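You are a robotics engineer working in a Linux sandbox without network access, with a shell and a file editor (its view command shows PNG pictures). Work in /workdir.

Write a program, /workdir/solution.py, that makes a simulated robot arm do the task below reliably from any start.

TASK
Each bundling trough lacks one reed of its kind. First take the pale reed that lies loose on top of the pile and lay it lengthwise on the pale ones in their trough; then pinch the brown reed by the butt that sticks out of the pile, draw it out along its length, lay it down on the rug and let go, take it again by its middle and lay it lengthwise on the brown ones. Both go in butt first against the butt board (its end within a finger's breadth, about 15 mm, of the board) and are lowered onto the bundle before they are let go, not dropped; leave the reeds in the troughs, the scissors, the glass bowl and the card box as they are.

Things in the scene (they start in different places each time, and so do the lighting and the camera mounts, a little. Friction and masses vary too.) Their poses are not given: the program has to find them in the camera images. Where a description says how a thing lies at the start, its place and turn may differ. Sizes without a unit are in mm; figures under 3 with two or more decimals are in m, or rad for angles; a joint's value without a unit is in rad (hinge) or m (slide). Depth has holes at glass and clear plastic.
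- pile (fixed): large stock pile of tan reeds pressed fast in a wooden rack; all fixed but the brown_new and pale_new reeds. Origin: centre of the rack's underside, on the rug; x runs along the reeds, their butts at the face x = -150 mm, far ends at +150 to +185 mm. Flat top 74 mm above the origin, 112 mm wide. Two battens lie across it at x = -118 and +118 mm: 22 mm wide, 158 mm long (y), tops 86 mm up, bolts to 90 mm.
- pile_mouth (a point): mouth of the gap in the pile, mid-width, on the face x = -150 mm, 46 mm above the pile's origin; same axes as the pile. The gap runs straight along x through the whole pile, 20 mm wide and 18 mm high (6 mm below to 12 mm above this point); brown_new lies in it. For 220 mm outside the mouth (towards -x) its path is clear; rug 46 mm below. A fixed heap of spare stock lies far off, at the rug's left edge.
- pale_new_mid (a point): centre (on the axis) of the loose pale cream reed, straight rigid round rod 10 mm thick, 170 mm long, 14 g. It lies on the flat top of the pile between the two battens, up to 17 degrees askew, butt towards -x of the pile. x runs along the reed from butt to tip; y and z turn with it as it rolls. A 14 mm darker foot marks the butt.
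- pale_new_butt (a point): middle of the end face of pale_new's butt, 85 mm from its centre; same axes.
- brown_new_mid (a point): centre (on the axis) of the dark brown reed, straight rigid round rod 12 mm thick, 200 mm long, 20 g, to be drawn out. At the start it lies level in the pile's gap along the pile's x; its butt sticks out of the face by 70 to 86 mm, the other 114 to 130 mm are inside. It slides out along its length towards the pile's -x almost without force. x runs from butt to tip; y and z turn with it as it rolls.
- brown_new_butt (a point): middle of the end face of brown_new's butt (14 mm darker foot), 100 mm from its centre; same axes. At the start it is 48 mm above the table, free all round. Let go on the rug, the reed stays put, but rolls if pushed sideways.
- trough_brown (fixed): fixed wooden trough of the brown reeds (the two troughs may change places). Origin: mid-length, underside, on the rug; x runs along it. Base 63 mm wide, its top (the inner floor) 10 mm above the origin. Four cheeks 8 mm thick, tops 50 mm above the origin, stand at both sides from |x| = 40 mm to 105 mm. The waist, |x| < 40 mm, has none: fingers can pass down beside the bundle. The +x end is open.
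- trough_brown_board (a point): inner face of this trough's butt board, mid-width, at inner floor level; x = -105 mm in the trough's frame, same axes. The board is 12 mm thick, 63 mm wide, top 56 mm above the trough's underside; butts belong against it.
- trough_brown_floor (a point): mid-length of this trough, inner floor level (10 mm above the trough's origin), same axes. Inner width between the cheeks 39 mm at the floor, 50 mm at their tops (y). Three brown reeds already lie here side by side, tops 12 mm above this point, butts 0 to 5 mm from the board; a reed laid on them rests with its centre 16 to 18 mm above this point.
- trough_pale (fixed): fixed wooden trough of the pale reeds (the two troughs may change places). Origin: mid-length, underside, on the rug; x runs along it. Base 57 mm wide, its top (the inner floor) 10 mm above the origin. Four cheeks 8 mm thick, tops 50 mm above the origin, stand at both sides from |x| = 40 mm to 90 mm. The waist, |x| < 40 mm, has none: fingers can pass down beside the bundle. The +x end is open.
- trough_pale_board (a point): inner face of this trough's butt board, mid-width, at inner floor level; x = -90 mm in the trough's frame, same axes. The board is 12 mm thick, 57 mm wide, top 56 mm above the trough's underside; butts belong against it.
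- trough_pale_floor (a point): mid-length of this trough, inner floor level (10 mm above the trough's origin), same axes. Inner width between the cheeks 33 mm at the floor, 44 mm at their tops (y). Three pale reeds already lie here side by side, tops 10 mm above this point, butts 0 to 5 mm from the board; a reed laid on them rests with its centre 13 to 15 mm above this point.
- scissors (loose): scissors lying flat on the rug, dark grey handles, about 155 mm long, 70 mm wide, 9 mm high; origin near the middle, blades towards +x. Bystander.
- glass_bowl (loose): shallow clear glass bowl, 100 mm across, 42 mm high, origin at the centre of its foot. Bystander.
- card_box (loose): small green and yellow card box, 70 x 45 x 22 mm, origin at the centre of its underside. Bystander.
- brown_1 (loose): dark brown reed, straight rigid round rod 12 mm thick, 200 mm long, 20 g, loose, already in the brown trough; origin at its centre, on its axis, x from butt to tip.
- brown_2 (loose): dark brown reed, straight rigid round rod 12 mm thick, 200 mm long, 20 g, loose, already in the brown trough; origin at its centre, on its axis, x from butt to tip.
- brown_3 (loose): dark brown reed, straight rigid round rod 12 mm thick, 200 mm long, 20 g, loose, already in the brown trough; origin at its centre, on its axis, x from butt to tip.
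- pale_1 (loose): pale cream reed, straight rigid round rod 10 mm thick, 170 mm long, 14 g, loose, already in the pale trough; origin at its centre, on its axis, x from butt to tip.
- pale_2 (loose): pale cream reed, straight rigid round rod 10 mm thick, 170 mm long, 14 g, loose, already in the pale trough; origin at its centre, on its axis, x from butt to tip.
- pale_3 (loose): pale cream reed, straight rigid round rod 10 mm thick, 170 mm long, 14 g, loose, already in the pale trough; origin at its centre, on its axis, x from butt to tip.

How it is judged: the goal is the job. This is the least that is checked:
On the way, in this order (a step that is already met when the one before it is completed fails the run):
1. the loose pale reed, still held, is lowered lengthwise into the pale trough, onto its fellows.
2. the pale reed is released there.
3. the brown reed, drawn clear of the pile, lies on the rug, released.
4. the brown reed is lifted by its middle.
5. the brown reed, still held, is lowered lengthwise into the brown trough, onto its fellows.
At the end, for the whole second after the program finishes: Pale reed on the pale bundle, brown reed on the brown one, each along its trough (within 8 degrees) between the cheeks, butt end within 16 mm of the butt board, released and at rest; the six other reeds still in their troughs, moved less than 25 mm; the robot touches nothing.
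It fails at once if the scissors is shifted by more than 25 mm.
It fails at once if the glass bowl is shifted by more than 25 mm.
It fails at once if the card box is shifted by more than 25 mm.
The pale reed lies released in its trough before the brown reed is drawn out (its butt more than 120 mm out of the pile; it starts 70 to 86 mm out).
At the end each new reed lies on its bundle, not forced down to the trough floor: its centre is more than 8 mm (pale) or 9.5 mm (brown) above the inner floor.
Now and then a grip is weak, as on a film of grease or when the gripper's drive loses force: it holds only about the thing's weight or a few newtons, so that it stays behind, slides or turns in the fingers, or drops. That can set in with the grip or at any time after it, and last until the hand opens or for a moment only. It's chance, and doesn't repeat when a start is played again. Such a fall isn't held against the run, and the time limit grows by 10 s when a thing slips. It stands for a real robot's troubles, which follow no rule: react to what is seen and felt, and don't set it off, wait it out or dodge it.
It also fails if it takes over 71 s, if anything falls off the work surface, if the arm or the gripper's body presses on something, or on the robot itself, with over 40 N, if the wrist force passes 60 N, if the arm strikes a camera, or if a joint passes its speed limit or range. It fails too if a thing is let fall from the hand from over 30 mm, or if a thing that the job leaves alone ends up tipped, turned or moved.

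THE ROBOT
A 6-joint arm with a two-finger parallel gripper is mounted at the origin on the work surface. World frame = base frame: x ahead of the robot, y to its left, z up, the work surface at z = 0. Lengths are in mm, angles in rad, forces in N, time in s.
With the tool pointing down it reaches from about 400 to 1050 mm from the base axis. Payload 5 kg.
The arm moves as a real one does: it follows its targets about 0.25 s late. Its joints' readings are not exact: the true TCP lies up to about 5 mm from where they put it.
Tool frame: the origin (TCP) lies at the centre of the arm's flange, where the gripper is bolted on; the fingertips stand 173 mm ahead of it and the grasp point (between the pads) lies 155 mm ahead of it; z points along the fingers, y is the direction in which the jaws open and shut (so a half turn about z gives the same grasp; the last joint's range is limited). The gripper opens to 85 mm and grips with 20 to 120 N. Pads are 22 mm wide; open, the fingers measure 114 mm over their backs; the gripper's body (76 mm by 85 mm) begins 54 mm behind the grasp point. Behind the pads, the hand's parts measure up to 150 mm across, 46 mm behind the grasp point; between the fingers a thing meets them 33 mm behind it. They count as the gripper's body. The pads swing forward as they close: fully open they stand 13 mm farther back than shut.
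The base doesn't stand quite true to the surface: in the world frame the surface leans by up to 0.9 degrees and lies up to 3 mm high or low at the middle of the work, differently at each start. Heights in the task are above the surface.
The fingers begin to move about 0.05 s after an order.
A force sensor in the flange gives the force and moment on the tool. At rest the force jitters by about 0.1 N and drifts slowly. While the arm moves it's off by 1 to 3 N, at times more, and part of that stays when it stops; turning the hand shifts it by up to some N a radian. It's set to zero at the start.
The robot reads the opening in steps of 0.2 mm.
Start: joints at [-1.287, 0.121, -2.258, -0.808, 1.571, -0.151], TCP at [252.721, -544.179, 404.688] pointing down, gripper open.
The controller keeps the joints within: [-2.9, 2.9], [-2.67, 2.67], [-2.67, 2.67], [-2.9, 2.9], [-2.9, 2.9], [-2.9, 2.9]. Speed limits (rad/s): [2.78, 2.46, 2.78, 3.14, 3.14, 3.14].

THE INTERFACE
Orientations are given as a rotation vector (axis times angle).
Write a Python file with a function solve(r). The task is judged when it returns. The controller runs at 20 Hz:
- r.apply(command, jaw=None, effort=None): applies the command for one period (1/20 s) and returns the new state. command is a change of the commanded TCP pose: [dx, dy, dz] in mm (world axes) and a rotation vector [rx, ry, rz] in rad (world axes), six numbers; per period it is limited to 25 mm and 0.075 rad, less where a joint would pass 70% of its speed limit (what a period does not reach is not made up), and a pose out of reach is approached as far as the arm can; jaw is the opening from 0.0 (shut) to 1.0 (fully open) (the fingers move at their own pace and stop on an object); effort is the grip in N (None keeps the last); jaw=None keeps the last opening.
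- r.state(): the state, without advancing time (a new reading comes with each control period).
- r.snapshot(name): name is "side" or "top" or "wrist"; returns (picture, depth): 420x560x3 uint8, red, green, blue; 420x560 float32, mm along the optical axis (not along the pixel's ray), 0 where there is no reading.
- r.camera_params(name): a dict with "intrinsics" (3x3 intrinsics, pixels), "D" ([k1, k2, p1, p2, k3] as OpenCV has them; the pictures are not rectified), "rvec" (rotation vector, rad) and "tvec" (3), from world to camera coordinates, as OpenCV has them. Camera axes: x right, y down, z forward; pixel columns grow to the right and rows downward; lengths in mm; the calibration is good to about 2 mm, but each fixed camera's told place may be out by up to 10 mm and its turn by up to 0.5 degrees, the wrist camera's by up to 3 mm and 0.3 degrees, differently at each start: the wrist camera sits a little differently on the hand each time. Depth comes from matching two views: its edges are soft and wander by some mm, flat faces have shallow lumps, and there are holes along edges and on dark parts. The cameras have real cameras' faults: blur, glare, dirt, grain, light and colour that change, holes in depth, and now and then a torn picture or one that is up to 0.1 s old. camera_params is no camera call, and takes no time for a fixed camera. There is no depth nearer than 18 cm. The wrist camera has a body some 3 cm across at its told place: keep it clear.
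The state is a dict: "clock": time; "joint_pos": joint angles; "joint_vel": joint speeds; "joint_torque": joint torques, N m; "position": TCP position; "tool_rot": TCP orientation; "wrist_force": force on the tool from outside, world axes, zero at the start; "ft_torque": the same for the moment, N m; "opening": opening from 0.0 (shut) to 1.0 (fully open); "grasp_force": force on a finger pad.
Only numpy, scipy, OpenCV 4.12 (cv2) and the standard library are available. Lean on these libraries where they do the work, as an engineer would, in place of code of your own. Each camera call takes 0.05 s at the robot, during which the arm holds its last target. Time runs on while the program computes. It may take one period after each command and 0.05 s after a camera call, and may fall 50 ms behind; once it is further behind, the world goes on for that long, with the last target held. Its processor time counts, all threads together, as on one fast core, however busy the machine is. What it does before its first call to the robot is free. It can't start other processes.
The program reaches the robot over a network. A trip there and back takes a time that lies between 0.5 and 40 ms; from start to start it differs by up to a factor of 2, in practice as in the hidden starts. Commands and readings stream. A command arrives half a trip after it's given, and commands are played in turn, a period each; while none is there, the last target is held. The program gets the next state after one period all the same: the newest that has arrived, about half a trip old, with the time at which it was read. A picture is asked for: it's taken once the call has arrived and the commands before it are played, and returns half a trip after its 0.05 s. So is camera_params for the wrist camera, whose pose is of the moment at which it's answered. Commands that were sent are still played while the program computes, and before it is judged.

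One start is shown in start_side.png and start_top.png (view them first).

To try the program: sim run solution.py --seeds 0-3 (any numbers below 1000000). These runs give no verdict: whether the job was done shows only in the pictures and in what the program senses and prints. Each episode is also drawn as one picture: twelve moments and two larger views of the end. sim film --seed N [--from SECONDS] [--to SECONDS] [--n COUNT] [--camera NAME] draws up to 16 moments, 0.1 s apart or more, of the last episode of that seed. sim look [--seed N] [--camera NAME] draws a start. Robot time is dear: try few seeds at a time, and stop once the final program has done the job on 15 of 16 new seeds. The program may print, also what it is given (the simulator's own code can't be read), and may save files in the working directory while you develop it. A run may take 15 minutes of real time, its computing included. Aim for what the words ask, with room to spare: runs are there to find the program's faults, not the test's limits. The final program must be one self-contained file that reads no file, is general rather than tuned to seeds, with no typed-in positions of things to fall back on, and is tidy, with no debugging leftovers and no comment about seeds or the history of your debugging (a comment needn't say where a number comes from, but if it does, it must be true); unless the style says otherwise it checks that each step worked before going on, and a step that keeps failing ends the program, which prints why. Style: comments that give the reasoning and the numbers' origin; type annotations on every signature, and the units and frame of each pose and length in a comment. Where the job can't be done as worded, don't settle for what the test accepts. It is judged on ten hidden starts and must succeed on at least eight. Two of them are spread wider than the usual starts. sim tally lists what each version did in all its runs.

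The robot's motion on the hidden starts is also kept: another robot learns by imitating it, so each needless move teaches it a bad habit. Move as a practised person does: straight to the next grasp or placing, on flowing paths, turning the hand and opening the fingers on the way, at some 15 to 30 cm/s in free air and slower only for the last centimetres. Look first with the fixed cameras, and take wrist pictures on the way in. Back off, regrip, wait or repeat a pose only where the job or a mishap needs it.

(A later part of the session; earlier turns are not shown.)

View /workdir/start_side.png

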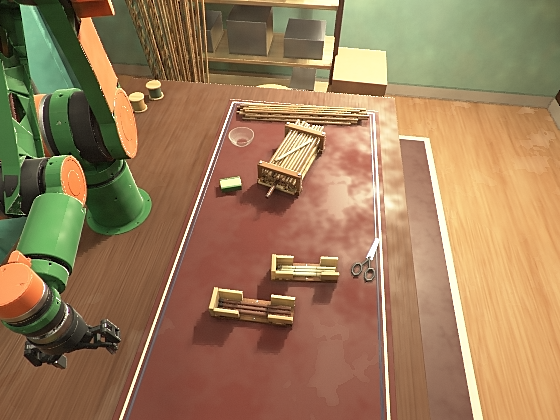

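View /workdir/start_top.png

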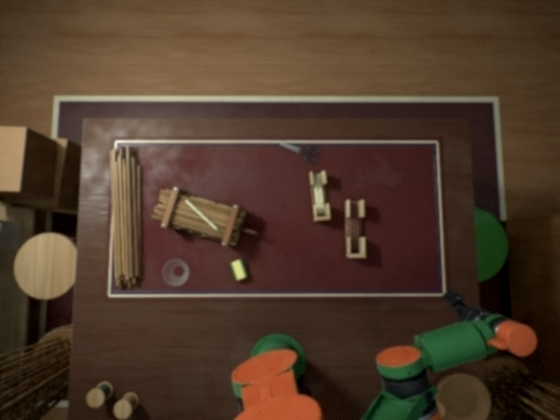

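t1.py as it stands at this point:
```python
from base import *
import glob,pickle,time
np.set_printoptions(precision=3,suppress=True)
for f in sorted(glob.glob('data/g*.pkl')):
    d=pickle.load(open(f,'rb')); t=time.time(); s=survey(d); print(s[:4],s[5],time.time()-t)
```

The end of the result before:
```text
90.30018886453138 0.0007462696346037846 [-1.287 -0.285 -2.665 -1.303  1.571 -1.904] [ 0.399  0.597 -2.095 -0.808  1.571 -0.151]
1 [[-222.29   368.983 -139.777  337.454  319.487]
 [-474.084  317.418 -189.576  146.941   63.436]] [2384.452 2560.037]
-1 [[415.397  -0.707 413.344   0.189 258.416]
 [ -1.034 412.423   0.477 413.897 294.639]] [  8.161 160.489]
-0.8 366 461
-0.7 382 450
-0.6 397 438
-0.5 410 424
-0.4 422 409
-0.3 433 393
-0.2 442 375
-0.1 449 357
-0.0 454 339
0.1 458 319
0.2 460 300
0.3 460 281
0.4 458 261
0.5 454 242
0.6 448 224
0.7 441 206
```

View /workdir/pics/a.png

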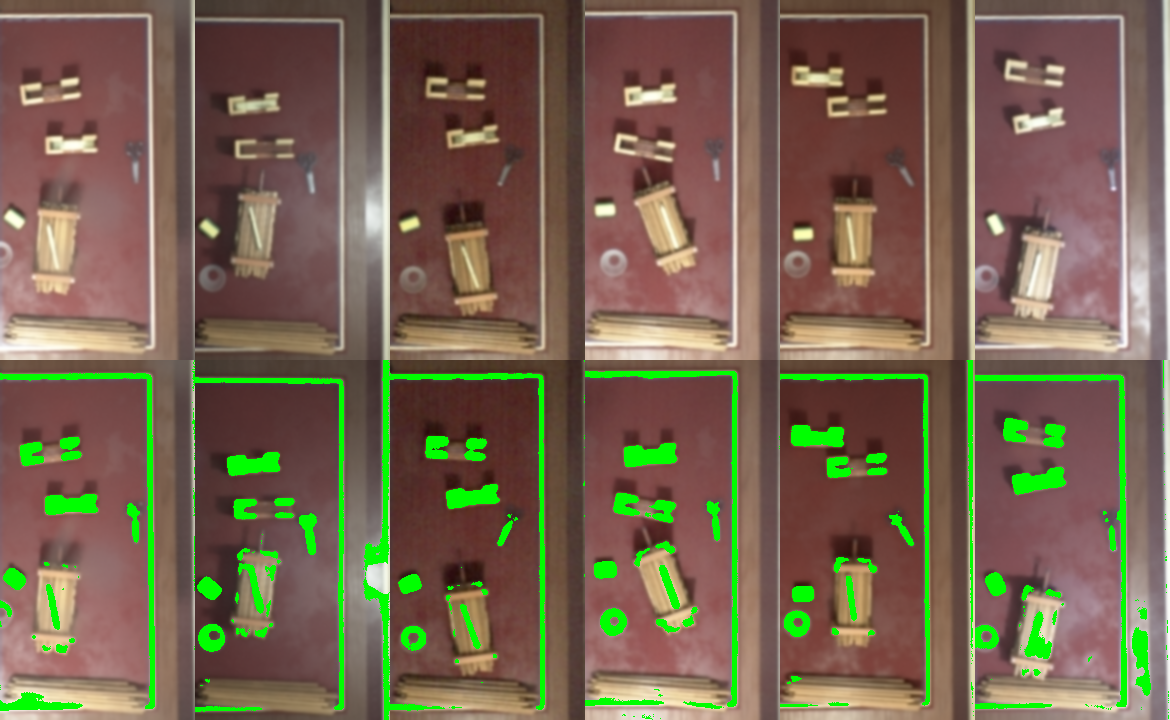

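```bash
cd /workdir; cat > solution.py <<'E'
"""Lay the loose pale reed and the brown reed from the pile on their bundles.

The fixed cameras give the layout to about 15 mm. The wrist camera's depth, read on the way in to
each grasp and placing, gives the last millimetre. Each reed goes round one loop (find it, grip it,
carry it, lower it until it is felt to bear, check it), so a slip only means another round.

Units are mm, rad, N and s. Frames:
  world  the robot's base frame.
  rug    the world, tilted and raised so that the rug is z = 0. Everything is in this frame unless
         a comment says otherwise.
  tool   origin at the flange, z along the fingers, y across the jaws. A reed is held with its tip
         towards +x, where the wrist camera sees it.
A hand pose is [x, y, z, yaw, pitch, roll] in the rug frame: the point between the shut fingertips,
the heading of tool x, its rise above level, and the turn about it. Zero angles point straight down.
"""
from __future__ import annotations

from dataclasses import dataclass, replace
from functools import lru_cache
from typing import Any, Callable

import cv2
import numpy as np
from scipy.optimize import least_squares
from scipy.spatial.transform import Rotation

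cv2.setNumThreads(1)  # the processor time of all threads counts as robot time

Array = np.ndarray
Leg = tuple[Array, float]  # hand pose to reach, and the speed on the way there in mm/s

# The robot.
PERIOD = 0.05  # s
TIPS = 173.0  # flange to shut fingertips, mm
STROKE = 85.0  # mm
EFFORT = 20.0  # N; ample for 20 g, and a reed that meets something gives way in the pads
INNER_REACH = 468.0  # mm from the base axis; pointing down, the elbow meets its limit at up to 460
OUTER_REACH = 950.0  # mm, well inside the stated 1050
WRIST_TURN = 2.6  # rad of yaw either side of the arm's bearing; the last joint has 2.9

# Speeds of the fingertips, mm/s.
CRUISE, APPROACH, DRAW, FINE, CREEP = 280.0, 160.0, 130.0, 30.0, 5.0
TURN_LEVER = 220.0  # mm of path that one radian counts for: keeps turns below the 1.5 rad/s limit

# Allowances, mm.
TIP_GAP = 1.8  # fingertips above the reed's underside; contact with a surface is too stiff to probe
JAW_PLAY = 16.0  # opening beyond the reed's thickness
BOARD_GAP = 5.0  # butt to board: clear of it while lowering, a third of what is allowed
WAIST_PLAY = 18.0  # grip off the reed's middle; the waist is 40 each way and a pad takes 11
BUTT_GRIP = 22.0  # from the butt's end: the whole pad on the reed, with 11 to spare
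DRAWN_OUT = 228.0  # butt from the mouth when drawn: the tip is clear even after sliding 20 in the pads
LOOK_HEIGHT = 130.0  # fingertips when looking at a trough: its cheeks are beyond the 180 depth limit

# The pile, in its own frame, mm.
FACE_X, GAP_Z, GAP_PLAY = -150.0, 46.0, 6.0  # GAP_PLAY: the gap is 18 high, the reed 12 thick

# Maps of the work area; x and y of the cell centres, mm. Rows run along y.
CELL = 4.0
MAP_X, MAP_Y = np.arange(240.0, 1060.0, CELL), np.arange(-720.0, 720.0, CELL)
MAP_XY = np.dstack(np.meshgrid(MAP_X, MAP_Y))

ROUNDS = 6  # grips per reed before giving up


class Mishap(Exception):
    """A step went wrong in a way that another round can mend."""


class GiveUp(Exception):
    """The job cannot be finished."""


# ---------------------------------------------------------------------------------------- geometry

def wrap(angle: Array | float) -> Array:
    """The same angle within +-pi."""
    return (np.asarray(angle) + np.pi) % (2 * np.pi) - np.pi


def heading(yaw: Array | float) -> Array:
    """Level unit vectors (..., 2) with the given headings."""
    return np.stack([np.cos(yaw), np.sin(yaw)], -1)


def to_local(pose: Array, xy: Array) -> Array:
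    """Points (..., 2) as seen from a planar pose [x, y, yaw], mm."""
    c, s = heading(pose[2])
    return (xy - pose[:2]) @ np.array([[c, -s], [s, c]])


def from_local(pose: Array, xy: Array) -> Array:
    """The inverse of to_local."""
    c, s = heading(pose[2])
    return np.asarray(xy) @ np.array([[c, s], [-s, c]]) + pose[:2]


def attitude(pose: Array) -> Rotation:
    """Tool to rug rotation of a hand pose."""
    return Rotation.from_euler("ZYX", [pose[3], -pose[4], pose[5] + np.pi])


def hand_at(xy: Array, z: float, yaw: float) -> Array:
    """The hand pose that points straight down at (xy, z), mm."""
    return np.r_[xy, z, yaw, 0.0, 0.0]


def raised(pose: Array, by: float) -> Array:
    """A hand pose moved up by some mm."""
    return pose + np.array([0, 0, by, 0, 0, 0])


@dataclass
class Frame:
    """A rigid transform: parent point = rot @ child point + pos, mm."""
    rot: Array
    pos: Array

    def __matmul__(self, child: Frame) -> Frame:
        return Frame(self.rot @ child.rot, self.rot @ child.pos + self.pos)

    def inverse(self) -> Frame:
        return Frame(self.rot.T, -self.rot.T @ self.pos)

    def apply(self, points: Array) -> Array:
        return points @ self.rot.T + self.pos


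@dataclass
class Rod:
    """Where a reed lies: its centre (mm) and the unit vector from butt to tip, rug frame."""
    mid: Array
    axis: Array

    @property
    def yaw(self) -> float:
        return float(np.arctan2(self.axis[1], self.axis[0]))

    @property
    def pitch(self) -> float:
        return float(np.arcsin(self.axis[2]))

    def at(self, along: Array | float) -> Array:
        """Points on the axis, the given mm from the centre towards the tip."""
        return self.mid + np.multiply.outer(along, self.axis)


@dataclass
class Grip:
    """Where the pads hold a reed, mm: from its centre towards the tip, and its axis above the tips."""
    along: float
    depth: float

    def hand(self, rod: Rod, roll: float = 0.0) -> Array:
        """The hand pose that has the reed at rod."""
        pose = np.r_[rod.at(self.along), rod.yaw, rod.pitch, roll]
        pose[:3] += attitude(pose).apply([0, 0, self.depth])
        return pose

    def rod(self, hand: Array) -> Rod:
        """Where the reed is at a hand pose."""
        turn = attitude(hand)
        return Rod(hand[:3] + turn.apply([-self.along, 0, -self.depth]), turn.apply([1, 0, 0]))


@dataclass
class Fixture:
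    """A fixed thing, as boxes [x0, x1, y0, y1, z0, z1] (mm, own frame) mirrored in y = 0."""
    boxes: Array
    pose: Array  # [x, y, yaw], rug frame

    def distance(self, points: Array) -> Array:
        """Signed distance (mm, negative inside) from points (..., 3) to the thing."""
        own = np.concatenate([to_local(self.pose, points[..., :2]), points[..., 2:]], -1)
        own[..., 1] = np.abs(own[..., 1])
        own = own[..., None, :]
        beyond = np.maximum(self.boxes[:, ::2] - own, own - self.boxes[:, 1::2])
        outside = np.sqrt(np.square(np.maximum(beyond, 0)).sum(-1))
        return (outside + np.minimum(beyond.max(-1), 0)).min(-1)

    def covers(self, xy: Array, margin: float) -> Array:
        """Which points (..., 2) lie within margin (mm) of the rectangle round the thing."""
        own = to_local(self.pose, xy)
        return ((own[..., 0] > self.boxes[:, 0].min() - margin)
                & (own[..., 0] < self.boxes[:, 1].max() + margin)
                & (np.abs(own[..., 1]) < self.boxes[:, 3].max() + margin))

    def top(self, xy: Array, margin: float) -> Array:
        """Height (mm) of the thing's highest part within margin (mm) of each point (..., 2)."""
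        own = to_local(self.pose, xy)
        x, y, b = own[..., :1], np.abs(own[..., 1:]), self.boxes
        near = ((x > b[:, 0] - margin) & (x < b[:, 1] + margin)
                & (y > b[:, 2] - margin) & (y < b[:, 3] + margin))
        return (near * b[:, 5]).max(-1)


def trough_boxes(length: float, thickness: float) -> Array:
    """The trough, with its bundle, for reeds of this size (mm), as the task describes both."""
    end, inner = length / 2 + 5, 1.5 * thickness + 1.5
    half = inner + 12
    boxes = [[-end, end, -half, half, -50, 10],  # base
             [-end, end - 7, -inner, inner - 1.5, -50, 10 + thickness],  # bundle
             [-end - 12, -end, -half, half, -50, 56]]  # board
    for top, lean in ((23, 0.9), (37, 2.8), (50, 4.8)):  # the cheeks lean out 5.5 in 40: three steps
        boxes += [[x0, x1, inner + lean, inner + lean + 8, top - 14, top]
                  for x0, x1 in ((-end, -40), (40, end))]
    return np.array(boxes, float)


# The pile's reeds (the far ends are ragged) and battens; the butt; a hull round the pile and its rack.
PILE = np.array([[FACE_X, 168, -56, 56, -50, 73], [-129, -107, -79, 79, 74, 86],
                 [107, 129, -79, 79, 74, 86]], float)
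BUTT = np.array([[FACE_X - 78, FACE_X, -6, 6, 40, 52]], float)
PILE_HULL = np.array([[FACE_X - 2, 188, -81, 81, -50, 74], [-131, -105, -81, 81, -50, 90],
                      [105, 131, -81, 81, -50, 90]], float)


@dataclass
class Reed:
    """One of the two new reeds and how far its job has got."""
    name: str
    length: float  # mm
    thickness: float  # mm
    trough: Fixture
    rod: Rod  # where it was last seen or held
    needs_rug: bool = False  # has yet to be laid on the rug and let go
    lowered: bool = False  # was last let go after being lowered onto its bundle

    @property
    def board_x(self) -> float:
        """The board's inner face in the trough's frame, mm."""
        return -self.length / 2 - 5

    @property
    def bundle_top(self) -> float:
        """Above the rug, mm."""
        return 10 + self.thickness


# ----------------------------------------------------------------------------------------- cameras

@lru_cache
def pixel_rays(intrinsics: tuple[float, ...], distortion: tuple[float, ...]) -> Array:
    """Each pixel's ray in the camera frame, scaled to unit depth."""
    pixels = np.dstack(np.meshgrid(np.arange(560.0), np.arange(420.0))).reshape(-1, 1, 2)
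    flat = cv2.undistortPoints(pixels, np.reshape(intrinsics, (3, 3)), np.array(distortion))
    return np.dstack([flat.reshape(420, 560, 2), np.ones((420, 560))])


def camera_frame(params: dict[str, Any]) -> Frame:
    """Camera to world, as told."""
    return Frame(cv2.Rodrigues(np.asarray(params["rvec"], float))[0],
                 np.asarray(params["tvec"], float)).inverse()


def sample(image: Array, params: dict[str, Any], camera: Frame, points: Array) -> Array:
    """The image's values where a grid of points (n, m, 3; mm, in the camera's parent frame) appears."""
    pixels = cv2.projectPoints(camera.inverse().apply(points).reshape(-1, 3), np.zeros(3), np.zeros(3),
                               params["intrinsics"], params["D"])[0]
    pixels = pixels.reshape(*points.shape[:2], 2).astype(np.float32)
    return cv2.remap(image.astype(np.float32), pixels, None, cv2.INTER_LINEAR)


def fit_rug(points: Array, bands: tuple[float, ...]) -> Frame:
    """Rug to world from world points (mm) that are mostly rug, trimmed to ever narrower bands (mm)."""
    points = points[np.abs(points[:, 2]) < 30]  # lean, offset and camera error stay well within this
    if len(points) < 200:
        raise Mishap("the rug is not in the picture")
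    basis = np.c_[points[:, :2], np.ones(len(points))]
    plane = np.array([0, 0, np.percentile(points[:, 2], 40)])
    for band in bands:
        near = np.abs(basis @ plane - points[:, 2]) < band
        plane = np.linalg.lstsq(basis[near], points[near, 2], rcond=None)[0]
    return Frame(Rotation.from_rotvec([plane[1], -plane[0], 0]).as_matrix(), np.array([0, 0, plane[2]]))


class View:
    """A depth picture as points in the rug frame that the same picture shows."""

    def __init__(self, depth: Array, params: dict[str, Any], camera: Frame,
                 bands: tuple[float, ...]) -> None:
        """camera is camera to world; bands are for fit_rug."""
        self.depth, self.params, self.valid = depth, params, depth > 0
        rays = pixel_rays(tuple(np.ravel(params["intrinsics"])), tuple(np.ravel(params["D"])))
        seen = rays * depth[..., None]
        some = camera.apply(seen[::5, ::5][self.valid[::5, ::5]])
        self.rug = fit_rug(some[(some[:, 0] > 340) & (some[:, 0] < 900) & (np.abs(some[:, 1]) < 650)], bands)
        self.camera = self.rug.inverse() @ camera
        self.points = self.camera.apply(seen.reshape(-1, 3)).reshape(seen.shape)

    def at(self, image: Array, points: Array) -> Array:
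        """An image of this view sampled at a grid of points (n, m, 3), rug frame."""
        return sample(image, self.params, self.camera, points)


def mount_error(picture: Array, depth: Array, params: dict[str, Any], mount: Frame) -> Array:
    """How far the wrist camera sits from its told place (mm, tool frame), from the open fingertips.

    The told place may be 3 mm out, which is more than the fingertips can spare beside a 10 mm reed.
    The fingers are too near for depth, so their outline is a hole in it; the colour edge next to that
    outline is good to a fraction of a pixel. mount is camera to tool.
    """
    open_tips, steps = TIPS - 13, np.arange(-7, 7.01, 0.1)

    def edge(start: list[float], end: list[float], outward: list[float]) -> float:
        """How far outward of a line (tool frame, mm) the finger's edge appears."""
        grid = np.linspace(start, end, 12) + np.multiply.outer(steps, outward)[:, None]
        outline = steps[0] + 0.1 * sample(depth == 0, params, mount, grid).mean(1).sum()
        colour = cv2.GaussianBlur(sample(picture, params, mount, grid).mean(1), (1, 19), 3)
        slope = np.linalg.norm(np.gradient(colour, axis=0), axis=1) * (np.abs(steps - outline + 0.5) < 1.5)
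        return float(np.average(steps, weights=np.maximum(slope - 0.6 * slope.max(), 0) + 1e-9))

    half = STROKE / 2
    inner = [edge([-6, s * half, open_tips], [6, s * half, open_tips], [0, -s, 0]) for s in (-1, 1)]
    # The fingertip is rounded: its front edge shows about 9 from the axis, not at the pad's 11.
    front = np.mean([edge([9, s * 44, open_tips], [9, s * 48, open_tips], [1, 0, 0]) for s in (-1, 1)])
    nearer = -sum(inner) / STROKE  # a camera that sits farther forward sees the jaws wider apart
    return np.array([(9 - mount.pos[0]) * nearer - front, (inner[1] - inner[0]) / 2 - mount.pos[1] * nearer,
                     (open_tips - mount.pos[2]) * nearer])


# -------------------------------------------------------------- the layout, from the fixed cameras

def height_map(views: list[View]) -> Array:
    """Heights above the rug (mm) on the map grid, from two views brought into register."""
    heights, weights = [], []
    for view in views:
        points = view.points[view.valid & (view.points[..., 2] > -25) & (view.points[..., 2] < 125)]
        cells = np.rint((points[:, :2] - MAP_XY[0, 0]) / CELL).astype(int)
        inside = ((cells >= 0) & (cells < [len(MAP_X), len(MAP_Y)])).all(1)
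        index = cells[inside] @ [1, len(MAP_X)]
        total, count = (cv2.GaussianBlur(np.bincount(index, w, MAP_XY.size // 2).astype(np.float32)
                                         .reshape(MAP_XY.shape[:2]), (0, 0), 0.8)
                        for w in (points[inside, 2], None))
        heights.append(total / np.maximum(count, 0.05))
        weights.append(np.minimum(count, 0.4))
    # The two may disagree by 30 mm or so (8 cells); each is moved half of the way.
    first, second = (np.clip(h, 8, 45) - 8 for h in heights)
    shift = np.array(cv2.minMaxLoc(cv2.matchTemplate(second, first[8:-8, 8:-8], cv2.TM_CCORR))[3]) - 8
    total, weight = sum(cv2.warpAffine(np.dstack([h * w, w]), np.c_[np.eye(2), k * shift], h.shape[::-1])
                        for h, w, k in zip(heights, weights, (0.5, -0.5))).transpose(2, 0, 1)
    return np.maximum(total / np.maximum(weight, 0.02), -5)


def template(thing: Fixture, xy: Array, cell: float) -> Array:
    """The thing's heights on a grid (n, m, 2) of this spacing (mm), as softly as fixed cameras see them."""
    heights = np.mean([thing.top(xy, m * cell) for m in (-0.25, 0.25)], 0)
    return cv2.GaussianBlur(heights.astype(np.float32), (0, 0), 6 / cell)


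def search(heights: Array, boxes: Array) -> Array:
    """The pose [x, y, yaw] at which the boxes best match the map, roughly and up to a half turn."""
    coarse, cell = cv2.resize(heights, None, fx=0.5, fy=0.5, interpolation=cv2.INTER_AREA), 2 * CELL
    n = int(np.abs(boxes[:, :2]).max() / cell) + 3
    grid = np.dstack(np.meshgrid(*[np.arange(-n, n + 1) * cell] * 2))
    found = []
    for yaw in np.radians(np.arange(0, 180, 12)):
        thing = Fixture(boxes, np.array([0, 0, yaw]))
        shape, window = template(thing, grid, cell), thing.covers(grid, 16).astype(np.float32)
        misfit = (cv2.filter2D(coarse ** 2, -1, window, borderType=cv2.BORDER_CONSTANT)
                  - 2 * cv2.filter2D(coarse, -1, shape, borderType=cv2.BORDER_CONSTANT)) / (shape ** 2).sum()
        least, _, (i, j), _ = cv2.minMaxLoc(misfit)
        found.append((least, *(MAP_XY[2 * j, 2 * i] + CELL / 2), yaw))
    return np.array(min(found)[1:])


def align(heights: Array, boxes: Array, rough: Array) -> tuple[float, Array]:
    """Correlation and pose [x, y, yaw] of the boxes on the map, refined from rough either way round."""
    half = boxes[:, 3].max() + 14
    grid = np.dstack(np.meshgrid(np.arange(boxes[:, 0].min() - 20, boxes[:, 1].max() + 20, CELL),
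                                 np.arange(-half, half + 2, CELL)))
    shape, pad, best = template(Fixture(boxes, np.zeros(3)), grid, CELL), 8, (0.0, rough)
    for start in (rough, rough + [0, 0, np.pi]):
        c, s = heading(start[2])
        corner = (from_local(start, grid[0, 0] - pad * CELL) - MAP_XY[0, 0]) / CELL
        crop = cv2.warpAffine(heights, np.c_[[[c, -s], [s, c]], corner], np.add(shape.shape[::-1], 2 * pad),
                              flags=cv2.WARP_INVERSE_MAP | cv2.INTER_LINEAR)
        try:
            score, warp = cv2.findTransformECC(shape, crop, np.float32([[1, 0, pad], [0, 1, pad]]),
                                               cv2.MOTION_EUCLIDEAN, (3, 20, 1e-4), None, 1)
        except cv2.error:  # no convergence: it does not lie this way round
            continue
        origin = grid[0, 0] - warp[:, :2] @ grid[0, 0] + (warp[:, 2] - pad) * CELL
        if score > best[0]:
            best = score, np.r_[from_local(start, origin), wrap(start[2] + np.arcsin(warp[1, 0]))]
    return best


def find_fixtures(heights: Array, sizes: list[tuple[float, float]]) -> tuple[Fixture, list[Fixture]]:
    """The pile, and a trough for each of the two reed sizes (length, thickness; mm)."""
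    with_butt = np.vstack([PILE, BUTT])
    score, pile = align(heights, with_butt, search(heights, PILE))
    if score < 0.8:
        raise Mishap("the pile was not found")
    heights = np.where(Fixture(PILE, pile).covers(MAP_XY, 18) | Fixture(BUTT, pile).covers(MAP_XY, 10),
                       0, heights)
    models, average = [trough_boxes(*size) for size in sizes], trough_boxes(*np.mean(sizes, 0))
    rest, fits = heights, []
    for _ in models:
        rough = search(rest, average)
        rest = np.where(Fixture(average, rough).covers(MAP_XY, 12), 0, rest)
        fits.append([align(heights, model, rough) for model in models])
    # The troughs differ by 30 mm in length, which tells them apart in any light.
    chosen = max([fits[0][0], fits[1][1]], [fits[1][0], fits[0][1]], key=lambda f: f[0][0] + f[1][0])
    if min(score for score, _ in chosen) < 0.6:
        raise Mishap("the troughs were not found")
    return Fixture(PILE, pile), [Fixture(model, pose) for model, (_, pose) in zip(models, chosen)]


def bystander_room(picture: Array, view: View, heights: Array, known: list[Fixture]) -> Array:
    """Distance (mm) from each map cell to anything but bare rug and the known things.

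    The scissors are too flat and the bowl too clear for depth, but both are less red than the rug.
    """
    colour = cv2.GaussianBlur(view.at(picture, np.dstack([MAP_XY, 0 * heights])), (0, 0), 1)
    red = np.clip(255 * (colour[..., 0] - colour[..., 1]) / (colour[..., 0] + 5), 0, 255).astype(np.uint8)
    taken = (red < 0.7 * cv2.medianBlur(red, 41)) | (cv2.GaussianBlur(heights, (0, 0), 1.5) > 12)
    for thing in known:
        taken &= ~thing.covers(MAP_XY, 35)  # seen from above, tall things lean over the rug beside them
    return CELL * cv2.distanceTransform((~taken).astype(np.uint8), cv2.DIST_L2, 3)


# --------------------------------------------------------------- close up, from the wrist camera

def refit(thing: Fixture, view: View) -> Array | None:
    """The thing's pose [x, y, yaw] by a wrist view, or None if that does not show it well."""
    points = view.points[::2, ::2][view.valid[::2, ::2]]
    points = points[thing.covers(points[:, :2], 22)]
    if thing.boxes is PILE:  # only its top is described; the rack below and the ragged ends are not
        points = points[(points[:, 2] > 62) & (np.abs(to_local(thing.pose, points[:, :2])[:, 0]) < 145)]
    upper, lower = points[points[:, 2] > 3], points[points[:, 2] <= 3]
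    if len(upper) < 400:
        return None
    upper, lower = upper[::len(upper) // 1200 + 1], lower[::len(lower) // 500 + 1]
    points = np.vstack([upper, lower])

    def misfit(pose: Array, some: Array) -> Array:
        return np.minimum(Fixture(thing.boxes, pose).distance(some), np.abs(some[:, 2]))

    starts = [thing.pose + [x, y, 0] for x in range(-18, 19, 6) for y in range(-18, 19, 6)]
    start = min(starts, key=lambda pose: np.minimum(np.abs(misfit(pose, points[::6])), 6).sum())
    fit = least_squares(misfit, start, args=(points,), loss="cauchy", f_scale=1.5, x_scale=[1, 1, 0.01],
                        ftol=1e-4, max_nfev=15)
    return fit.x if np.mean(np.abs(fit.fun[:len(upper)]) < 3) > 0.6 else None


def find_rod(view: View, reed: Reed, known: list[Fixture], radius: float) -> Rod | None:
    """The reed, as the best thin straight ridge that the known things do not account for.

    It is sought within radius (mm) of where it was last. Its butt is taken to point the same way as
    then, as a short fall does not swing a reed end for end.
    """
    r, z = reed.thickness / 2, view.points[..., 2]
    loose = (view.valid & (z > r) & (z < 140)
             & (np.square(view.points[..., :2] - reed.rod.mid[:2]).sum(-1) < radius ** 2))
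    for thing in known:
        points = view.points[loose]
        free = ~thing.covers(points[:, :2], 5)
        free[~free] = thing.distance(points[~free]) > 4
        loose[loose] = free
    # Depth edges are smeared from the top of a thing down to what lies behind it; leave them out.
    step = cv2.morphologyEx(cv2.medianBlur(view.depth, 3), cv2.MORPH_GRADIENT, np.ones((3, 3)))
    count, labels = cv2.connectedComponents((loose & (step < 0.03 * view.depth)).astype(np.uint8))
    points, labels = view.points[loose], labels[loose]
    found = []
    for label in np.flatnonzero(np.bincount(labels, minlength=count)[1:] > 60) + 1:
        piece = points[labels == label]
        spread, axes = np.linalg.eigh(np.cov(piece.T))
        if spread[1] > (0.8 * r) ** 2 or spread[2] < 10 ** 2 or abs(axes[2, 2]) > 0.8:
            continue
        axis = axes[:, 2] * np.sign(axes[:, 2] @ reed.rod.axis)
        measured = measure_rod(view, reed, points, Rod(piece.mean(0), axis))
        if measured is not None:
            found.append(measured)
    best = max(found, key=lambda f: f[1] - 0.1 * np.linalg.norm(f[0].mid - reed.rod.mid), default=None)
    return None if best is None else best[0]


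def measure_rod(view: View, reed: Reed, points: Array, line: Rod) -> tuple[Rod, float] | None:
    """The reed whose upper side runs along line, and the length (mm) of it that is seen."""
    r = reed.thickness / 2
    for _ in range(2):
        along = (points - line.mid) @ line.axis
        near = (np.linalg.norm(points - line.at(along), axis=1) < r + 1) & (np.abs(along) < reed.length)
        if near.sum() < 40:
            return None
        own = points[near]
        axis = np.linalg.eigh(np.cov(own.T))[1][:, 2]
        line = Rod(own.mean(0), axis * np.sign(axis @ line.axis))
    side = np.r_[heading(line.yaw + np.pi / 2), 0]
    up, along = np.cross(line.axis, side), (own - line.mid) @ line.axis
    ends = np.percentile(along, [0.2, 99.8])
    crest = (np.abs((own - line.mid) @ side) < 0.4 * r) & (along > ends[0] + 5) & (along < ends[1] - 5)
    seen = ends[1] - ends[0]
    if crest.sum() < 20 or not 50 < seen < reed.length + 15:
        return None
    rise, lift = np.polyfit(along[crest], (own[crest] - line.mid) @ up, 1)
    line = Rod(line.mid + (lift - r) * up, (line.axis + rise * up) / np.hypot(1, rise))
    if line.mid[2] < r - 2:  # too flat for a reed: the scissors' blades
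        return None
    # An end counts fully if the ground shows beyond it, a little if it abuts something, and hardly
    # at all if the hand or the picture's edge hides it.
    trust = []
    for end, outward in zip(ends, (-1, 1)):
        top = line.at(end + outward * np.linspace(4, 9, 6)) + r * up
        patch = top[:, None] + np.linspace(-2, 2, 3)[:, None] * side
        shown = view.at(view.valid, patch) > 0.99
        lower = shown & (view.at(view.points[..., 2], patch) < top[:, 2:] - r)
        trust.append(1.0 if lower.mean() > 0.6 else 0.01 if shown.mean() > 0.6 else 0.0001)
    if min(trust) == 1.0 and seen < reed.length - 20:
        return None
    middle = np.average(ends + np.array([0.5, -0.5]) * reed.length, weights=trust)
    return Rod(line.at(middle), line.axis), seen


def held_tip(depth: Array, params: dict[str, Any], mount: Frame, grip: Grip) -> float:
    """Tool x (mm) of the held reed's tip: being too near for depth, the reed shows as a hole in it."""
    xs = np.arange(15.0, 126.0, 0.5)  # from the pads to the edge of the picture
    grid = np.stack(np.broadcast_arrays(xs[:, None], np.linspace(-3, 3, 7), TIPS - grip.depth), -1)
    hole = sample(depth == 0, params, mount, grid).mean(1)
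    return float(xs[np.argmax(np.cumsum(hole - 0.5))])


# --------------------------------------------------------------------------------------------- arm

class Arm:
    """Streams smooth paths to the robot and keeps its readings."""

    def __init__(self, robot: Any) -> None:
        self.robot, self.state = robot, robot.state()
        self.rug = Frame(np.eye(3), np.zeros(3))  # rug to world
        self.target = self.tool()  # commanded tool to world
        self.jaw = 1.0
        self.trail = [self.target.pos] * 3  # the last readings of the flange, world

    def tool(self) -> Frame:
        """Tool to world, as read."""
        return Frame(Rotation.from_rotvec(self.state["tool_rot"]).as_matrix(),
                     np.array(self.state["position"], float))

    def pose(self, tool: Frame | None = None) -> Array:
        """The hand pose as read, or that of a tool-to-world frame."""
        tool = self.rug.inverse() @ (tool or self.tool())
        yaw, dip, roll = Rotation.from_matrix(tool.rot * [1, -1, -1]).as_euler("ZYX")
        return np.r_[tool.apply(np.array([0, 0, TIPS])), yaw, -dip, roll]

    def commanded(self) -> Array:
        """The hand pose last commanded."""
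        return self.pose(self.target)

    @property
    def opening(self) -> float:
        """Between the pads, mm."""
        return STROKE * self.state["opening"]

    def set_opening(self, width: float) -> None:
        """Order an opening (mm); it goes out with the next command."""
        self.jaw = width / STROKE

    def step(self, pose: Array | None = None) -> None:
        """Command a hand pose, or hold the last, for one period."""
        target = self.target
        if pose is not None:
            rot = attitude(pose).as_matrix()
            target = self.rug @ Frame(rot, pose[:3] - TIPS * rot[:, 2])
        turn = Rotation.from_matrix(target.rot @ self.target.rot.T).as_rotvec()
        self.state = self.robot.apply(np.r_[target.pos - self.target.pos, turn], jaw=self.jaw, effort=EFFORT)
        self.target, self.trail = target, self.trail[1:] + [np.array(self.state["position"])]

    def wait(self, done: Callable[[], bool], seconds: float) -> bool:
        """Hold until done() or for at most that long; whether it came true."""
        for _ in range(round(seconds / PERIOD)):
            if done():
                return True
            self.step()
        return done()

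    def plan(self, legs: list[Leg]) -> Array:
        """A hand pose per period along the legs.

        The corners, the start and the stop are rounded by averaging over half a second, which cuts a
        corner at full speed by some 20 mm.
        """
        poses = np.array([self.commanded()] + [pose for pose, _ in legs])
        bearing = np.arctan2(poses[:, 1], poses[:, 0])
        poses[:, 3] = bearing + wrap(poses[:, 3] - bearing)  # the way round that the last joint can go
        if np.abs(poses[1:, 3] - bearing[1:]).max() > WRIST_TURN:
            raise GiveUp("the reed points where the wrist cannot turn")
        steps = np.diff(poses, axis=0)
        lengths = np.maximum(np.linalg.norm(steps[:, :3], axis=1),
                             TURN_LEVER * np.linalg.norm(steps[:, 3:], axis=1))
        times = np.r_[0, np.cumsum(lengths / [speed for _, speed in legs] + 1e-6)]
        window = np.hanning(11)[1:-1]
        ticks = np.arange(2 - len(window), times[-1] / PERIOD + len(window)) * PERIOD
        return np.stack([np.convolve(np.interp(ticks, times, column), window / window.sum(), "valid")
                         for column in poses.T], 1)

    def move(self, legs: list[Leg], stop: Callable[[], bool] = lambda: False) -> bool:
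        """Follow the legs; whether stop() cut the move short. On a Mishap from it, brake first."""
        path = self.plan(legs)
        for i, pose in enumerate(path):
            self.step(pose)
            try:
                if stop():
                    return True
            except Mishap:
                for ahead in np.cumsum([0.8, 0.6, 0.4, 0.2]):
                    self.step(pose + ahead * (pose - path[max(i - 1, 0)]))
                raise
        return False

    def settle(self) -> None:
        """Wait until the arm, 0.25 s behind its target, is so slow that a late picture does no harm."""
        self.wait(lambda: np.linalg.norm(self.trail[-1] - self.trail[0]) < 1.5, 0.8)
        if np.linalg.norm(self.trail[-1] - self.target.pos) > 8:  # the controller has cut a move short
            self.target = self.tool()


class Touch:
    """Feels for a push from below during a descent, against the sensor's reading on the way down."""

    def __init__(self, arm: Arm, expected: float) -> None:
        """expected is the fingertips' height (mm) at which contact is due."""
        self.arm, self.expected = arm, expected
        self.free = [arm.state["wrist_force"][2]]

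    def __call__(self) -> bool:
        force = self.arm.state["wrist_force"][2]
        push = force - np.median(self.free[-10:])
        if self.arm.pose()[2] < self.expected + 4:
            return push > 2.0  # the reading jitters by up to 1 N at a creep
        if push > 8:  # and by up to 3 N at speed
            self.arm.step(raised(self.arm.pose(), 5))
            raise Mishap("met something on the way down")
        self.free.append(force)
        return False


# --------------------------------------------------------------------------------------------- job

class Job:
    """The whole task."""

    def __init__(self, robot: Any) -> None:
        self.robot, self.arm = robot, Arm(robot)
        self.wrist = robot.camera_params("wrist")
        self.mount = self.arm.tool().inverse() @ camera_frame(self.wrist)  # camera to tool
        errors = [mount_error(*robot.snapshot("wrist"), self.wrist, self.mount) for _ in range(3)]
        self.mount.pos += np.clip(np.median(errors, 0), -3.5, 3.5)  # the median drops a torn picture

        sizes = [(170.0, 10.0), (200.0, 12.0)]  # length and thickness of the pale and the brown reed
        self.pile, troughs, self.room = self.survey(sizes)
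        axis = np.r_[heading(self.pile.pose[2]), 0]
        self.pale = Reed("pale", *sizes[0], troughs[0], Rod(np.r_[self.pile.pose[:2], 74 + 5], axis))
        self.brown = Reed("brown", *sizes[1], troughs[1], self.rod_in_gap(78), needs_rug=True)

    def run(self) -> None:
        self.deliver(self.pale, self.brown)
        self.deliver(self.brown, None)

    # ---- what is where

    def survey(self, sizes: list[tuple[float, float]]) -> tuple[Fixture, list[Fixture], Array]:
        """The pile, the troughs and the room between bystanders, from the fixed cameras."""
        for _ in range(3):
            shots = [(self.robot.snapshot(name), self.robot.camera_params(name)) for name in ("top", "side")]
            try:
                views = [View(depth, params, camera_frame(params), (15, 8, 5, 4))
                         for (_, depth), params in shots]
                heights = height_map(views)
                pile, troughs = find_fixtures(heights, sizes)
            except Mishap as mishap:
                print(f"survey: {mishap}")
                continue
            self.arm.rug = views[0].rug
            known = [pile, Fixture(BUTT, pile.pose), *troughs]
            return pile, troughs, bystander_room(shots[0][0][0], views[0], heights, known)
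        raise GiveUp("the fixed cameras do not show the pile and both troughs")

    def fixtures(self) -> list[Fixture]:
        return [Fixture(PILE_HULL, self.pile.pose), self.pale.trough, self.brown.trough]

    def top(self, xy: Array, margin: float) -> Array:
        """Height (mm) of the highest fixture within margin (mm) of each point (..., 2)."""
        return np.max([thing.top(xy, margin) for thing in self.fixtures()], 0)

    def room_at(self, xy: Array) -> Array:
        """Distance (mm) from points (..., 2) to the nearest bystander."""
        cells = np.rint((xy - MAP_XY[0, 0]) / CELL).astype(int).clip(0, [len(MAP_X) - 1, len(MAP_Y) - 1])
        return self.room[cells[..., 1], cells[..., 0]]

    def rod_in_gap(self, out: float) -> Rod:
        """The brown reed level in the gap, its butt this far (mm) out of the mouth."""
        return Rod(np.r_[from_local(self.pile.pose, [FACE_X - out + 100, 0]), GAP_Z],
                   np.r_[heading(self.pile.pose[2]), 0])

    def in_gap(self, reed: Reed) -> bool:
        """Whether the reed's tip is still inside the pile."""
        tip = reed.rod.at(reed.length / 2)
        x, y = to_local(self.pile.pose, tip[:2])
        return reed.needs_rug and FACE_X < x < 0 and abs(y) < 30 and tip[2] < 70

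    def all_but(self, reed: Reed) -> list[Fixture]:
        """Everything known that could be mistaken for the reed, the other new reed included."""
        if reed is self.pale:
            other = Fixture(BUTT + [-10, 0, -6, 6, 0, 3], self.pile.pose)
        else:
            other = Fixture(np.array([[-90.0, 100, -18, 18, 0, 32]]), self.pale.trough.pose)
        return [*self.fixtures(), other]

    def snap(self) -> tuple[Array, Frame]:
        """A wrist depth picture and its camera-to-world frame."""
        depth = self.robot.snapshot("wrist")[1]
        self.arm.state = self.robot.state()
        return depth, self.arm.tool() @ self.mount

    def wrist_view(self, depth: Array, camera: Frame) -> View:
        return View(depth, self.wrist, camera, (10, 4, 2, 1.2))

    def look(self) -> View:
        """A wrist view from rest. The rug frame follows it, which takes out the arm's error nearby."""
        self.arm.settle()
        view = self.wrist_view(*self.snap())
        self.arm.rug = view.rug
        return view

    def update(self, thing: Fixture, view: View) -> bool:
        """Correct a fixture's pose by a view; whether that showed it."""
        pose = refit(thing, view)
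        if pose is not None:
            thing.pose = pose
        return pose is not None

    # ---- getting about

    def route(self, goal: Array, reach: float = 20.0, rise: float = 0.0) -> list[Leg]:
        """Legs up and over what is in the way to goal, bowing out round the base where needed.

        reach is how far (mm) the hand or its load extends along tool x, rise the least height (mm)
        for the fingertips to climb to first.
        """
        start = self.arm.commanded()
        goal = np.r_[goal[:3], start[3] + wrap(goal[3] - start[3]), goal[4:]]
        path = np.linspace(start, goal, 9)
        swept = path[:, None, :2] + np.linspace(-reach, reach, 7)[:, None] * heading(path[:, 3])[:, None]
        clear = max(self.top(swept, 35).max() + 25, 45, rise)
        legs = []
        if start[2] < clear - 5:
            path[:, 2] = np.linspace(clear, goal[2], len(path))
            legs.append((path[0], APPROACH))
        radius = np.linalg.norm(path[1:, :2], axis=1, keepdims=True)
        path[1:, :2] *= np.maximum(1, (INNER_REACH + 5) / radius)
        return legs + [(pose, CRUISE) for pose in path[1:]]

    def hover(self, reed: Reed) -> Array:
        """The hand pose above the coming grip from which the reed is just beyond the depth limit."""
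        along = BUTT_GRIP - 10 - reed.length / 2 if self.in_gap(reed) else 0.0
        return hand_at(reed.rod.at(along)[:2], reed.rod.mid[2] + 88, reed.rod.yaw)

    def go(self, goal: Array) -> None:
        """Take the empty hand to goal, unless it is there."""
        if np.linalg.norm(self.arm.commanded()[:3] - goal[:3]) > 15:
            self.arm.move(self.route(goal))

    def holding(self, reed: Reed, grip: Grip) -> bool:
        """A stop test for a move with a reed: tracks it, and raises a Mishap once it is gone."""
        if self.arm.opening < 0.6 * reed.thickness:
            raise Mishap("it slipped out of the fingers")
        reed.rod = grip.rod(self.arm.pose())
        return False

    # ---- the steps

    def locate(self, reed: Reed, astray: bool) -> View:
        """Find the reed with the wrist camera and end up above it. astray: it may have fallen or rolled."""
        self.arm.set_opening(reed.thickness + JAW_PLAY)
        if not astray:
            self.go(self.hover(reed))
            view = self.look()
            if reed is self.pale:
                self.update(self.pile, view)
            rod = find_rod(view, reed, self.all_but(reed), 150)
            if rod is not None:
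                reed.rod = rod
                return view
        # Look from higher up, at last from behind, as the hand hides what lies on that side.
        misses = [(0, 175), (-110, 260), (110, 300)]  # mm along the reed, and height
        for _ in range(5):
            ahead, height = misses[0]
            self.go(hand_at(reed.rod.mid[:2] + ahead * heading(reed.rod.yaw), height, reed.rod.yaw))
            view = self.look()
            for thing in (self.pale.trough, self.brown.trough):
                self.update(thing, view)
            rod = find_rod(view, reed, self.all_but(reed), 450)
            if rod is None:
                misses.pop(0)
                if not misses:
                    break
                continue
            reed.rod, misses = rod, [(0, 175), (-110, 260)]
            if np.linalg.norm(self.arm.pose()[:2] - rod.mid[:2]) < 110 and height < 200:
                return view
        raise GiveUp(f"the {reed.name} reed is nowhere to be seen")

    def choose_grip(self, reed: Reed, view: View) -> Grip:
        """The grip nearest the middle at which the open hand fits round the reed."""
        r, half = reed.thickness / 2, (reed.thickness + JAW_PLAY) / 2
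        # The underside of the hand: tool x and y, and height above the tips, mm.
        under = np.array([[x * dx, y * dy, z] for dx, dy, z in
                          ((11, r + 2, 0), (11, half + 8, 0), (14, half + 18, 22), (19, half + 32, 40),
                           (19, 65, 58), (38, 42, 72)) for x in (-1, 0, 1) for y in (-1, 1)])
        for along in sorted(np.arange(15 - reed.length / 2, reed.length / 2 - 14, 5), key=abs):
            grip = Grip(along, r - TIP_GAP)
            pose = grip.hand(reed.rod)
            parts = pose[:3] + attitude(pose).apply(under * [1, 1, -1])
            shortfall = max((self.top(parts[:, :2], 2) + TIP_GAP - 0.5 - parts[:, 2]).max(), 0)
            flange = pose[:3] - attitude(pose).apply([0, 0, TIPS])
            if shortfall < grip.depth - 1.2 and INNER_REACH - 12 < np.linalg.norm(flange[:2]) < OUTER_REACH:
                return Grip(along, grip.depth - shortfall)
        raise Mishap("the fingers do not fit round it where it lies")

    def take(self, reed: Reed, pose: Array) -> None:
        """Come down on a hand pose and close on the reed."""
        arm = self.arm
        start, above = arm.commanded(), raised(pose, 9)
        # Be in line and turned by the time the fingers are down among the cheeks or battens.
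        lined_up = raised(pose, np.clip(0.5 * (start[2] - pose[2]), 10, 55))
        touch = Touch(arm, pose[2] - 10)  # no contact is due: only a firm push counts
        arm.move([(lined_up, APPROACH), (above, APPROACH), (pose, FINE)], touch)
        arm.wait(lambda: touch() or np.abs(arm.pose() - pose)[2] < 0.5, 0.6)
        arm.set_opening(0)
        arm.wait(lambda: arm.state["grasp_force"] > 0.5 * EFFORT, 0.5)
        reed.lowered = False
        if not 0.7 * reed.thickness < arm.opening < 1.3 * reed.thickness:
            raise Mishap(f"the fingers closed to {arm.opening:.1f} mm")

    def rolled(self, grip: Grip, rod: Rod) -> Array:
        """The hand pose for rod, rolled about the round reed as far as it takes to keep within reach."""
        pose = grip.hand(rod)
        flange = (pose[:3] - attitude(pose).apply([0, 0, TIPS]))[:2]
        radius = np.linalg.norm(flange)
        outward = heading(rod.yaw - np.pi / 2) @ flange / radius
        lean = max(INNER_REACH - radius, 0) / (250 * max(abs(outward), 0.5))  # the wrist is ~250 up
        return grip.hand(rod, np.sign(outward) * min(lean, 0.5))

    def draw(self, reed: Reed) -> tuple[Grip, list[Leg]]:
        """Pinch the brown reed's butt; the grip, and the legs that draw the reed clear of the pile.

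        A trough can stand in the reed's path, its cheeks higher than the reed. The reed then goes out
        butt up, using the play in the gap: that allows a slope of GAP_PLAY over the length still inside.
        """
        r, pile = reed.thickness / 2, self.pile.pose
        grip = Grip(BUTT_GRIP - reed.length / 2, r - TIP_GAP)
        butt_x, butt_y = to_local(pile, reed.rod.at(-reed.length / 2)[:2])
        first = FACE_X - butt_x
        if abs(reed.rod.mid[2] - GAP_Z) < 4:  # level in the gap: the pile gives the better direction
            reed.rod = self.rod_in_gap(first)
            reed.rod.mid[:2] += butt_y * heading(pile[2] + np.pi / 2)
        side = np.clip(butt_y, -4, 4)  # 4 mm of play each way

        outs = np.arange(first, DRAWN_OUT + 10, 4.0)
        lane = from_local(pile, np.c_[FACE_X - outs, np.zeros_like(outs)])
        tops = np.maximum(self.pale.trough.top(lane, 18), self.brown.trough.top(lane, 18))
        lift = GAP_PLAY - 0.5 if tops.max() > 35 else GAP_PLAY / 3  # of the axis at the mouth
        slope = max(((tops + r + 6 - GAP_Z - lift) / (outs + 10)).max(), 0)

        legs = []
        for out in np.linspace(min(first + 15, DRAWN_OUT), DRAWN_OUT, 10):
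            dip = min(slope, lift / max(reed.length - out, 1))
            inside = reed.length / 2 - out  # the centre, from the mouth inwards
            mid = np.r_[from_local(pile, [FACE_X + inside, side]), GAP_Z + lift - dip * inside]
            legs.append((self.rolled(grip, Rod(mid, np.r_[heading(pile[2]), -dip] / np.hypot(1, dip))), DRAW))
        self.take(reed, self.rolled(grip, reed.rod))
        return grip, legs

    def resting_place(self, reed: Reed, grip: Grip, start: Array) -> tuple[Array, float]:
        """The handiest pose for laying the reed on bare rug, and the tips' height (mm) for getting there."""
        offsets = np.array([0, -25, 25, -50, 50, -80, 80, -120, 120, -170, 170])
        shifts = np.stack(np.meshgrid(offsets, offsets, np.radians([0, -15, 15, -30, 30, -55, 55, -80, 80])),
                          -1).reshape(-1, 3)
        xy, yaw = from_local(start[[0, 1, 3]], shifts[:, :2]), start[3] + shifts[:, 2]
        along = np.linspace(-0.5, 0.5, 9) * reed.length - grip.along
        rods = xy[:, None] + along[:, None] * heading(yaw)[:, None]
        hands = np.stack([xy, rods[:, 4]], 1)  # here it is let go, and here taken again
        across = np.array([-40, 0, 40])[:, None] * heading(yaw + np.pi / 2)[:, None]
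        fingers = (hands[:, :, None] + across[:, None]).reshape(len(xy), -1, 2)
        radius = np.linalg.norm(hands, axis=2)
        fits = ((self.top(rods, 20).max(1) == 0) & (self.top(fingers, 22).max(1) == 0)
                & (radius.min(1) > INNER_REACH) & (radius.max(1) < OUTER_REACH)
                & (np.abs(wrap(yaw - np.arctan2(xy[:, 1], xy[:, 0]))) < WRIST_TURN - 0.4))
        if not fits.any():
            raise GiveUp("there is no room on the rug to lay the reed")
        xy, yaw, rods, shifts = xy[fits], yaw[fits], rods[fits], shifts[fits]
        share = np.linspace(0, 1, 6)[:, None]
        swept = ((start[:2] + share[..., None] * (xy - start[:2]))[:, :, None]
                 + along[:, None] * heading(start[3] + share * shifts[:, 2])[:, :, None])
        over = self.top(swept, 18).max((0, 2))
        # Short moves, low carrying and little left to do are handy; nearing a bystander is not, even
        # in passing, as a reed that turns in a weak grip trails its tip on the rug.
        cost = (np.linalg.norm(shifts[:, :2], axis=1) + 60 * np.abs(shifts[:, 2]) + 1.5 * over
                + 0.3 * np.linalg.norm(rods[:, 4] - reed.trough.pose[:2], axis=1)
                + 30 * np.abs(wrap(yaw - reed.trough.pose[2]))
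                + 20 * np.maximum(50 - self.room_at(rods).min(1), 0)
                + 5 * np.maximum(35 - self.room_at(swept).min((0, 2)), 0))
        best = np.argmin(cost)
        return hand_at(xy[best], reed.thickness / 2 - grip.depth, yaw[best]), over[best] + 22

    def set_down(self, reed: Reed, grip: Grip, legs: list[Leg], pose: Array, beyond: float) -> None:
        """Follow the legs, lower the reed to pose until it is felt to bear, and let go.

        The search goes on for at most beyond (mm) below pose.
        """
        arm = self.arm
        touch = Touch(arm, pose[2])

        def stop() -> bool:
            return self.holding(reed, grip) or touch()

        legs = legs + [(raised(pose, 10), APPROACH), (raised(pose, 1.8), FINE), (raised(pose, -beyond), CREEP)]
        if arm.move(legs, stop) or arm.wait(stop, 0.3):
            arm.step(np.r_[pose[:2], arm.pose()[2] + 0.4, pose[3:]])  # take back the target's lead
        self.let_go(reed)

    def let_go(self, reed: Reed) -> None:
        self.arm.set_opening(reed.thickness + JAW_PLAY)
        self.arm.wait(lambda: self.arm.opening > reed.thickness + 4, 0.5)

    def lay_on_rug(self, reed: Reed, grip: Grip, legs: list[Leg]) -> None:
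        """Follow the legs, then lay the held reed on the rug and let go."""
        start = legs[-1][0] if legs else self.arm.commanded()
        pose, height = self.resting_place(reed, grip, start)
        if height > 25:  # over something: up and level first, and down only beyond it
            height = max(height, start[2])
            legs = legs + [(np.r_[start[:2], height, start[3], 0, start[5]], APPROACH),
                           (np.r_[pose[:2], height, pose[3:]], APPROACH)]
        else:
            legs = legs + [(raised(pose, 25), APPROACH)]
        self.set_down(reed, grip, legs, pose, 1.2)
        reed.needs_rug = False

    def lay_on_bundle(self, reed: Reed, grip: Grip) -> None:
        """Carry the held reed to its trough and lower it onto the middle reed, butt at the board."""
        trough = reed.trough
        above = hand_at(trough.pose[:2], LOOK_HEIGHT, trough.pose[2])
        self.arm.move(self.route(above, reed.length / 2), lambda: self.holding(reed, grip))
        for _ in range(3):
            view = self.look()
            self.holding(reed, grip)
            if self.update(trough, view):
                break
        else:
            raise GiveUp(f"the wrist camera does not show the {reed.name} trough")
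        # The reed may have slid along in the pads; its tip tells where the butt now is.
        grip = replace(grip, along=reed.length / 2 - held_tip(view.depth, self.wrist, self.mount, grip))
        if abs(grip.along) > WAIST_PLAY + 4:
            print(f"{reed.name} reed: it has slid to {grip.along:.0f} mm off its middle")
            self.lay_on_rug(reed, grip, [])
            return

        def pose(gap: float, height: float) -> Array:
            """The butt this far from the board and the reed this high above the bundle, mm."""
            mid = from_local(trough.pose, [reed.board_x + gap + reed.length / 2, 0])
            return grip.hand(Rod(np.r_[mid, reed.bundle_top + reed.thickness / 2 + height],
                                 np.r_[heading(trough.pose[2]), 0]))

        # It passes the board's top with room to spare and closes in on it on the way down. A reed
        # that comes down in a groove lies up to 2 mm lower than one on the middle reed.
        self.set_down(reed, grip, [(pose(BOARD_GAP + 5, 50), APPROACH)], pose(BOARD_GAP, 0), 3.0)
        reed.lowered = True

    def lies_well(self, reed: Reed, rod: Rod, trough: Array) -> bool:
        """Whether a reed at rod is on its bundle, butt at the board, for a trough pose [x, y, yaw]."""
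        butt, tip = to_local(trough, rod.at(np.array([-0.5, 0.5]) * reed.length)[:, :2])
        return bool(butt[0] - reed.board_x < 13 and max(abs(butt[1]), abs(tip[1])) < 20
                    and abs(wrap(rod.yaw - trough[2])) < np.radians(6.5)
                    and rod.mid[2] < reed.bundle_top + reed.thickness)

    def leave(self, reed: Reed, following: Reed | None) -> bool:
        """Rise from the trough and go on to the following reed; whether the one left behind lies well.

        The picture is taken in passing. Trough and reed are both measured in it, so it does not
        matter that the pose of a moving camera is known less well.
        """
        shots = []

        def snap_once() -> bool:
            if not shots and self.arm.pose()[2] > LOOK_HEIGHT - 20:
                shots.append(self.snap())
            return False

        if following is None:
            self.arm.move([(raised(self.arm.commanded(), LOOK_HEIGHT - reed.bundle_top), APPROACH)])
            self.arm.settle()
        else:
            self.arm.set_opening(following.thickness + JAW_PLAY)
            self.arm.move(self.route(self.hover(following), rise=LOOK_HEIGHT + 5), snap_once)
        view = self.wrist_view(*(shots[0] if shots else self.snap()))
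        pose = refit(reed.trough, view)
        if pose is None:
            return False
        rod = find_rod(view, reed, [Fixture(reed.trough.boxes, pose)], 130)
        return rod is not None and self.lies_well(reed, rod, pose)

    def deliver(self, reed: Reed, following: Reed | None) -> None:
        """Bring a reed from wherever it lies onto its bundle, a grip at a time."""
        astray = False
        for _ in range(ROUNDS):
            try:
                view = self.locate(reed, astray)
                astray = False
                if reed.lowered and self.lies_well(reed, reed.rod, reed.trough.pose):
                    return
                if self.in_gap(reed):
                    self.lay_on_rug(reed, *self.draw(reed))
                    continue
                # A reed that has fallen clear of the pile onto the rug need not be laid there again.
                reed.needs_rug &= reed.rod.mid[2] > reed.thickness / 2 + 3
                grip = self.choose_grip(reed, view)
                self.take(reed, grip.hand(reed.rod))
                if reed.needs_rug or abs(grip.along) > WAIST_PLAY:
                    self.lay_on_rug(reed, grip, [])
                    continue
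                self.lay_on_bundle(reed, grip)
                if reed.lowered:
                    if self.leave(reed, following):
                        return
                    raise Mishap("it was not seen to lie well in the trough")
            except Mishap as mishap:
                print(f"{reed.name} reed, {self.arm.state['clock']:.1f} s: {mishap}")
                self.let_go(reed)
                astray = True
        raise GiveUp(f"the {reed.name} reed is not on its bundle after {ROUNDS} grips")


def solve(r: Any) -> None:
    """Do the job with the robot r, or print why it cannot be done."""
    try:
        Job(r).run()
        print("Both reeds lie on their bundles.")
    except GiveUp as reason:
        print(f"Stopped: {reason}.")
E
cat > off.py <<'E'
import pickle,sys,time,glob
from solution import *
np.set_printoptions(precision=2,suppress=True,linewidth=200)
class Fake:
    def __init__(s,d): s.d=d; s.n=0
    def state(s): return s.d['state']
    def camera_params(s,n): return s.d[n+'_p']
    def snapshot(s,n): s.n+=1; return s.d[n][s.n%3]
for f in sorted(glob.glob('data/g*.pkl')):
    d=pickle.load(open(f,'rb')); t=time.time(); j=Job(Fake(d)); print(f,round(time.time()-t,2),j.mount.pos-[71,-5.15,30.8],j.pile.pose,j.pale.trough.pose,j.brown.trough.pose)
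    k=f.split('_')[1]
    try: log,shots,_=pickle.load(open('data/r'+k,'rb'))
    except: continue
    w=[s for s in shots if s['name']=='wrist']
    for a in w[::2]:
        j.arm.state=a['after']; t=time.time(); v=j.wrist_view(a['dep'],j.arm.tool()@j.mount); j.arm.rug=v.rug; print(' view',j.arm.pose(),round(time.time()-t,3))
        for n,th in(('pile',j.pile),('pale',j.pale.trough),('brown',j.brown.trough)):
            t=time.time(); p=refit(th,v); print('    ',n,p if p is None else p*[1,1,57.3],round(time.time()-t,3))
            if p is not None and np.linalg.norm(p[:2]-j.arm.pose()[:2])<80: th.pose=p
        for rd in(j.pale,j.brown):
            t=time.time(); print('    ',rd.name,find_rod(v,rd,j.all_but(rd),150),round(time.time()-t,3))
E
OMP_NUM_THREADS=1 python3 off.py
```

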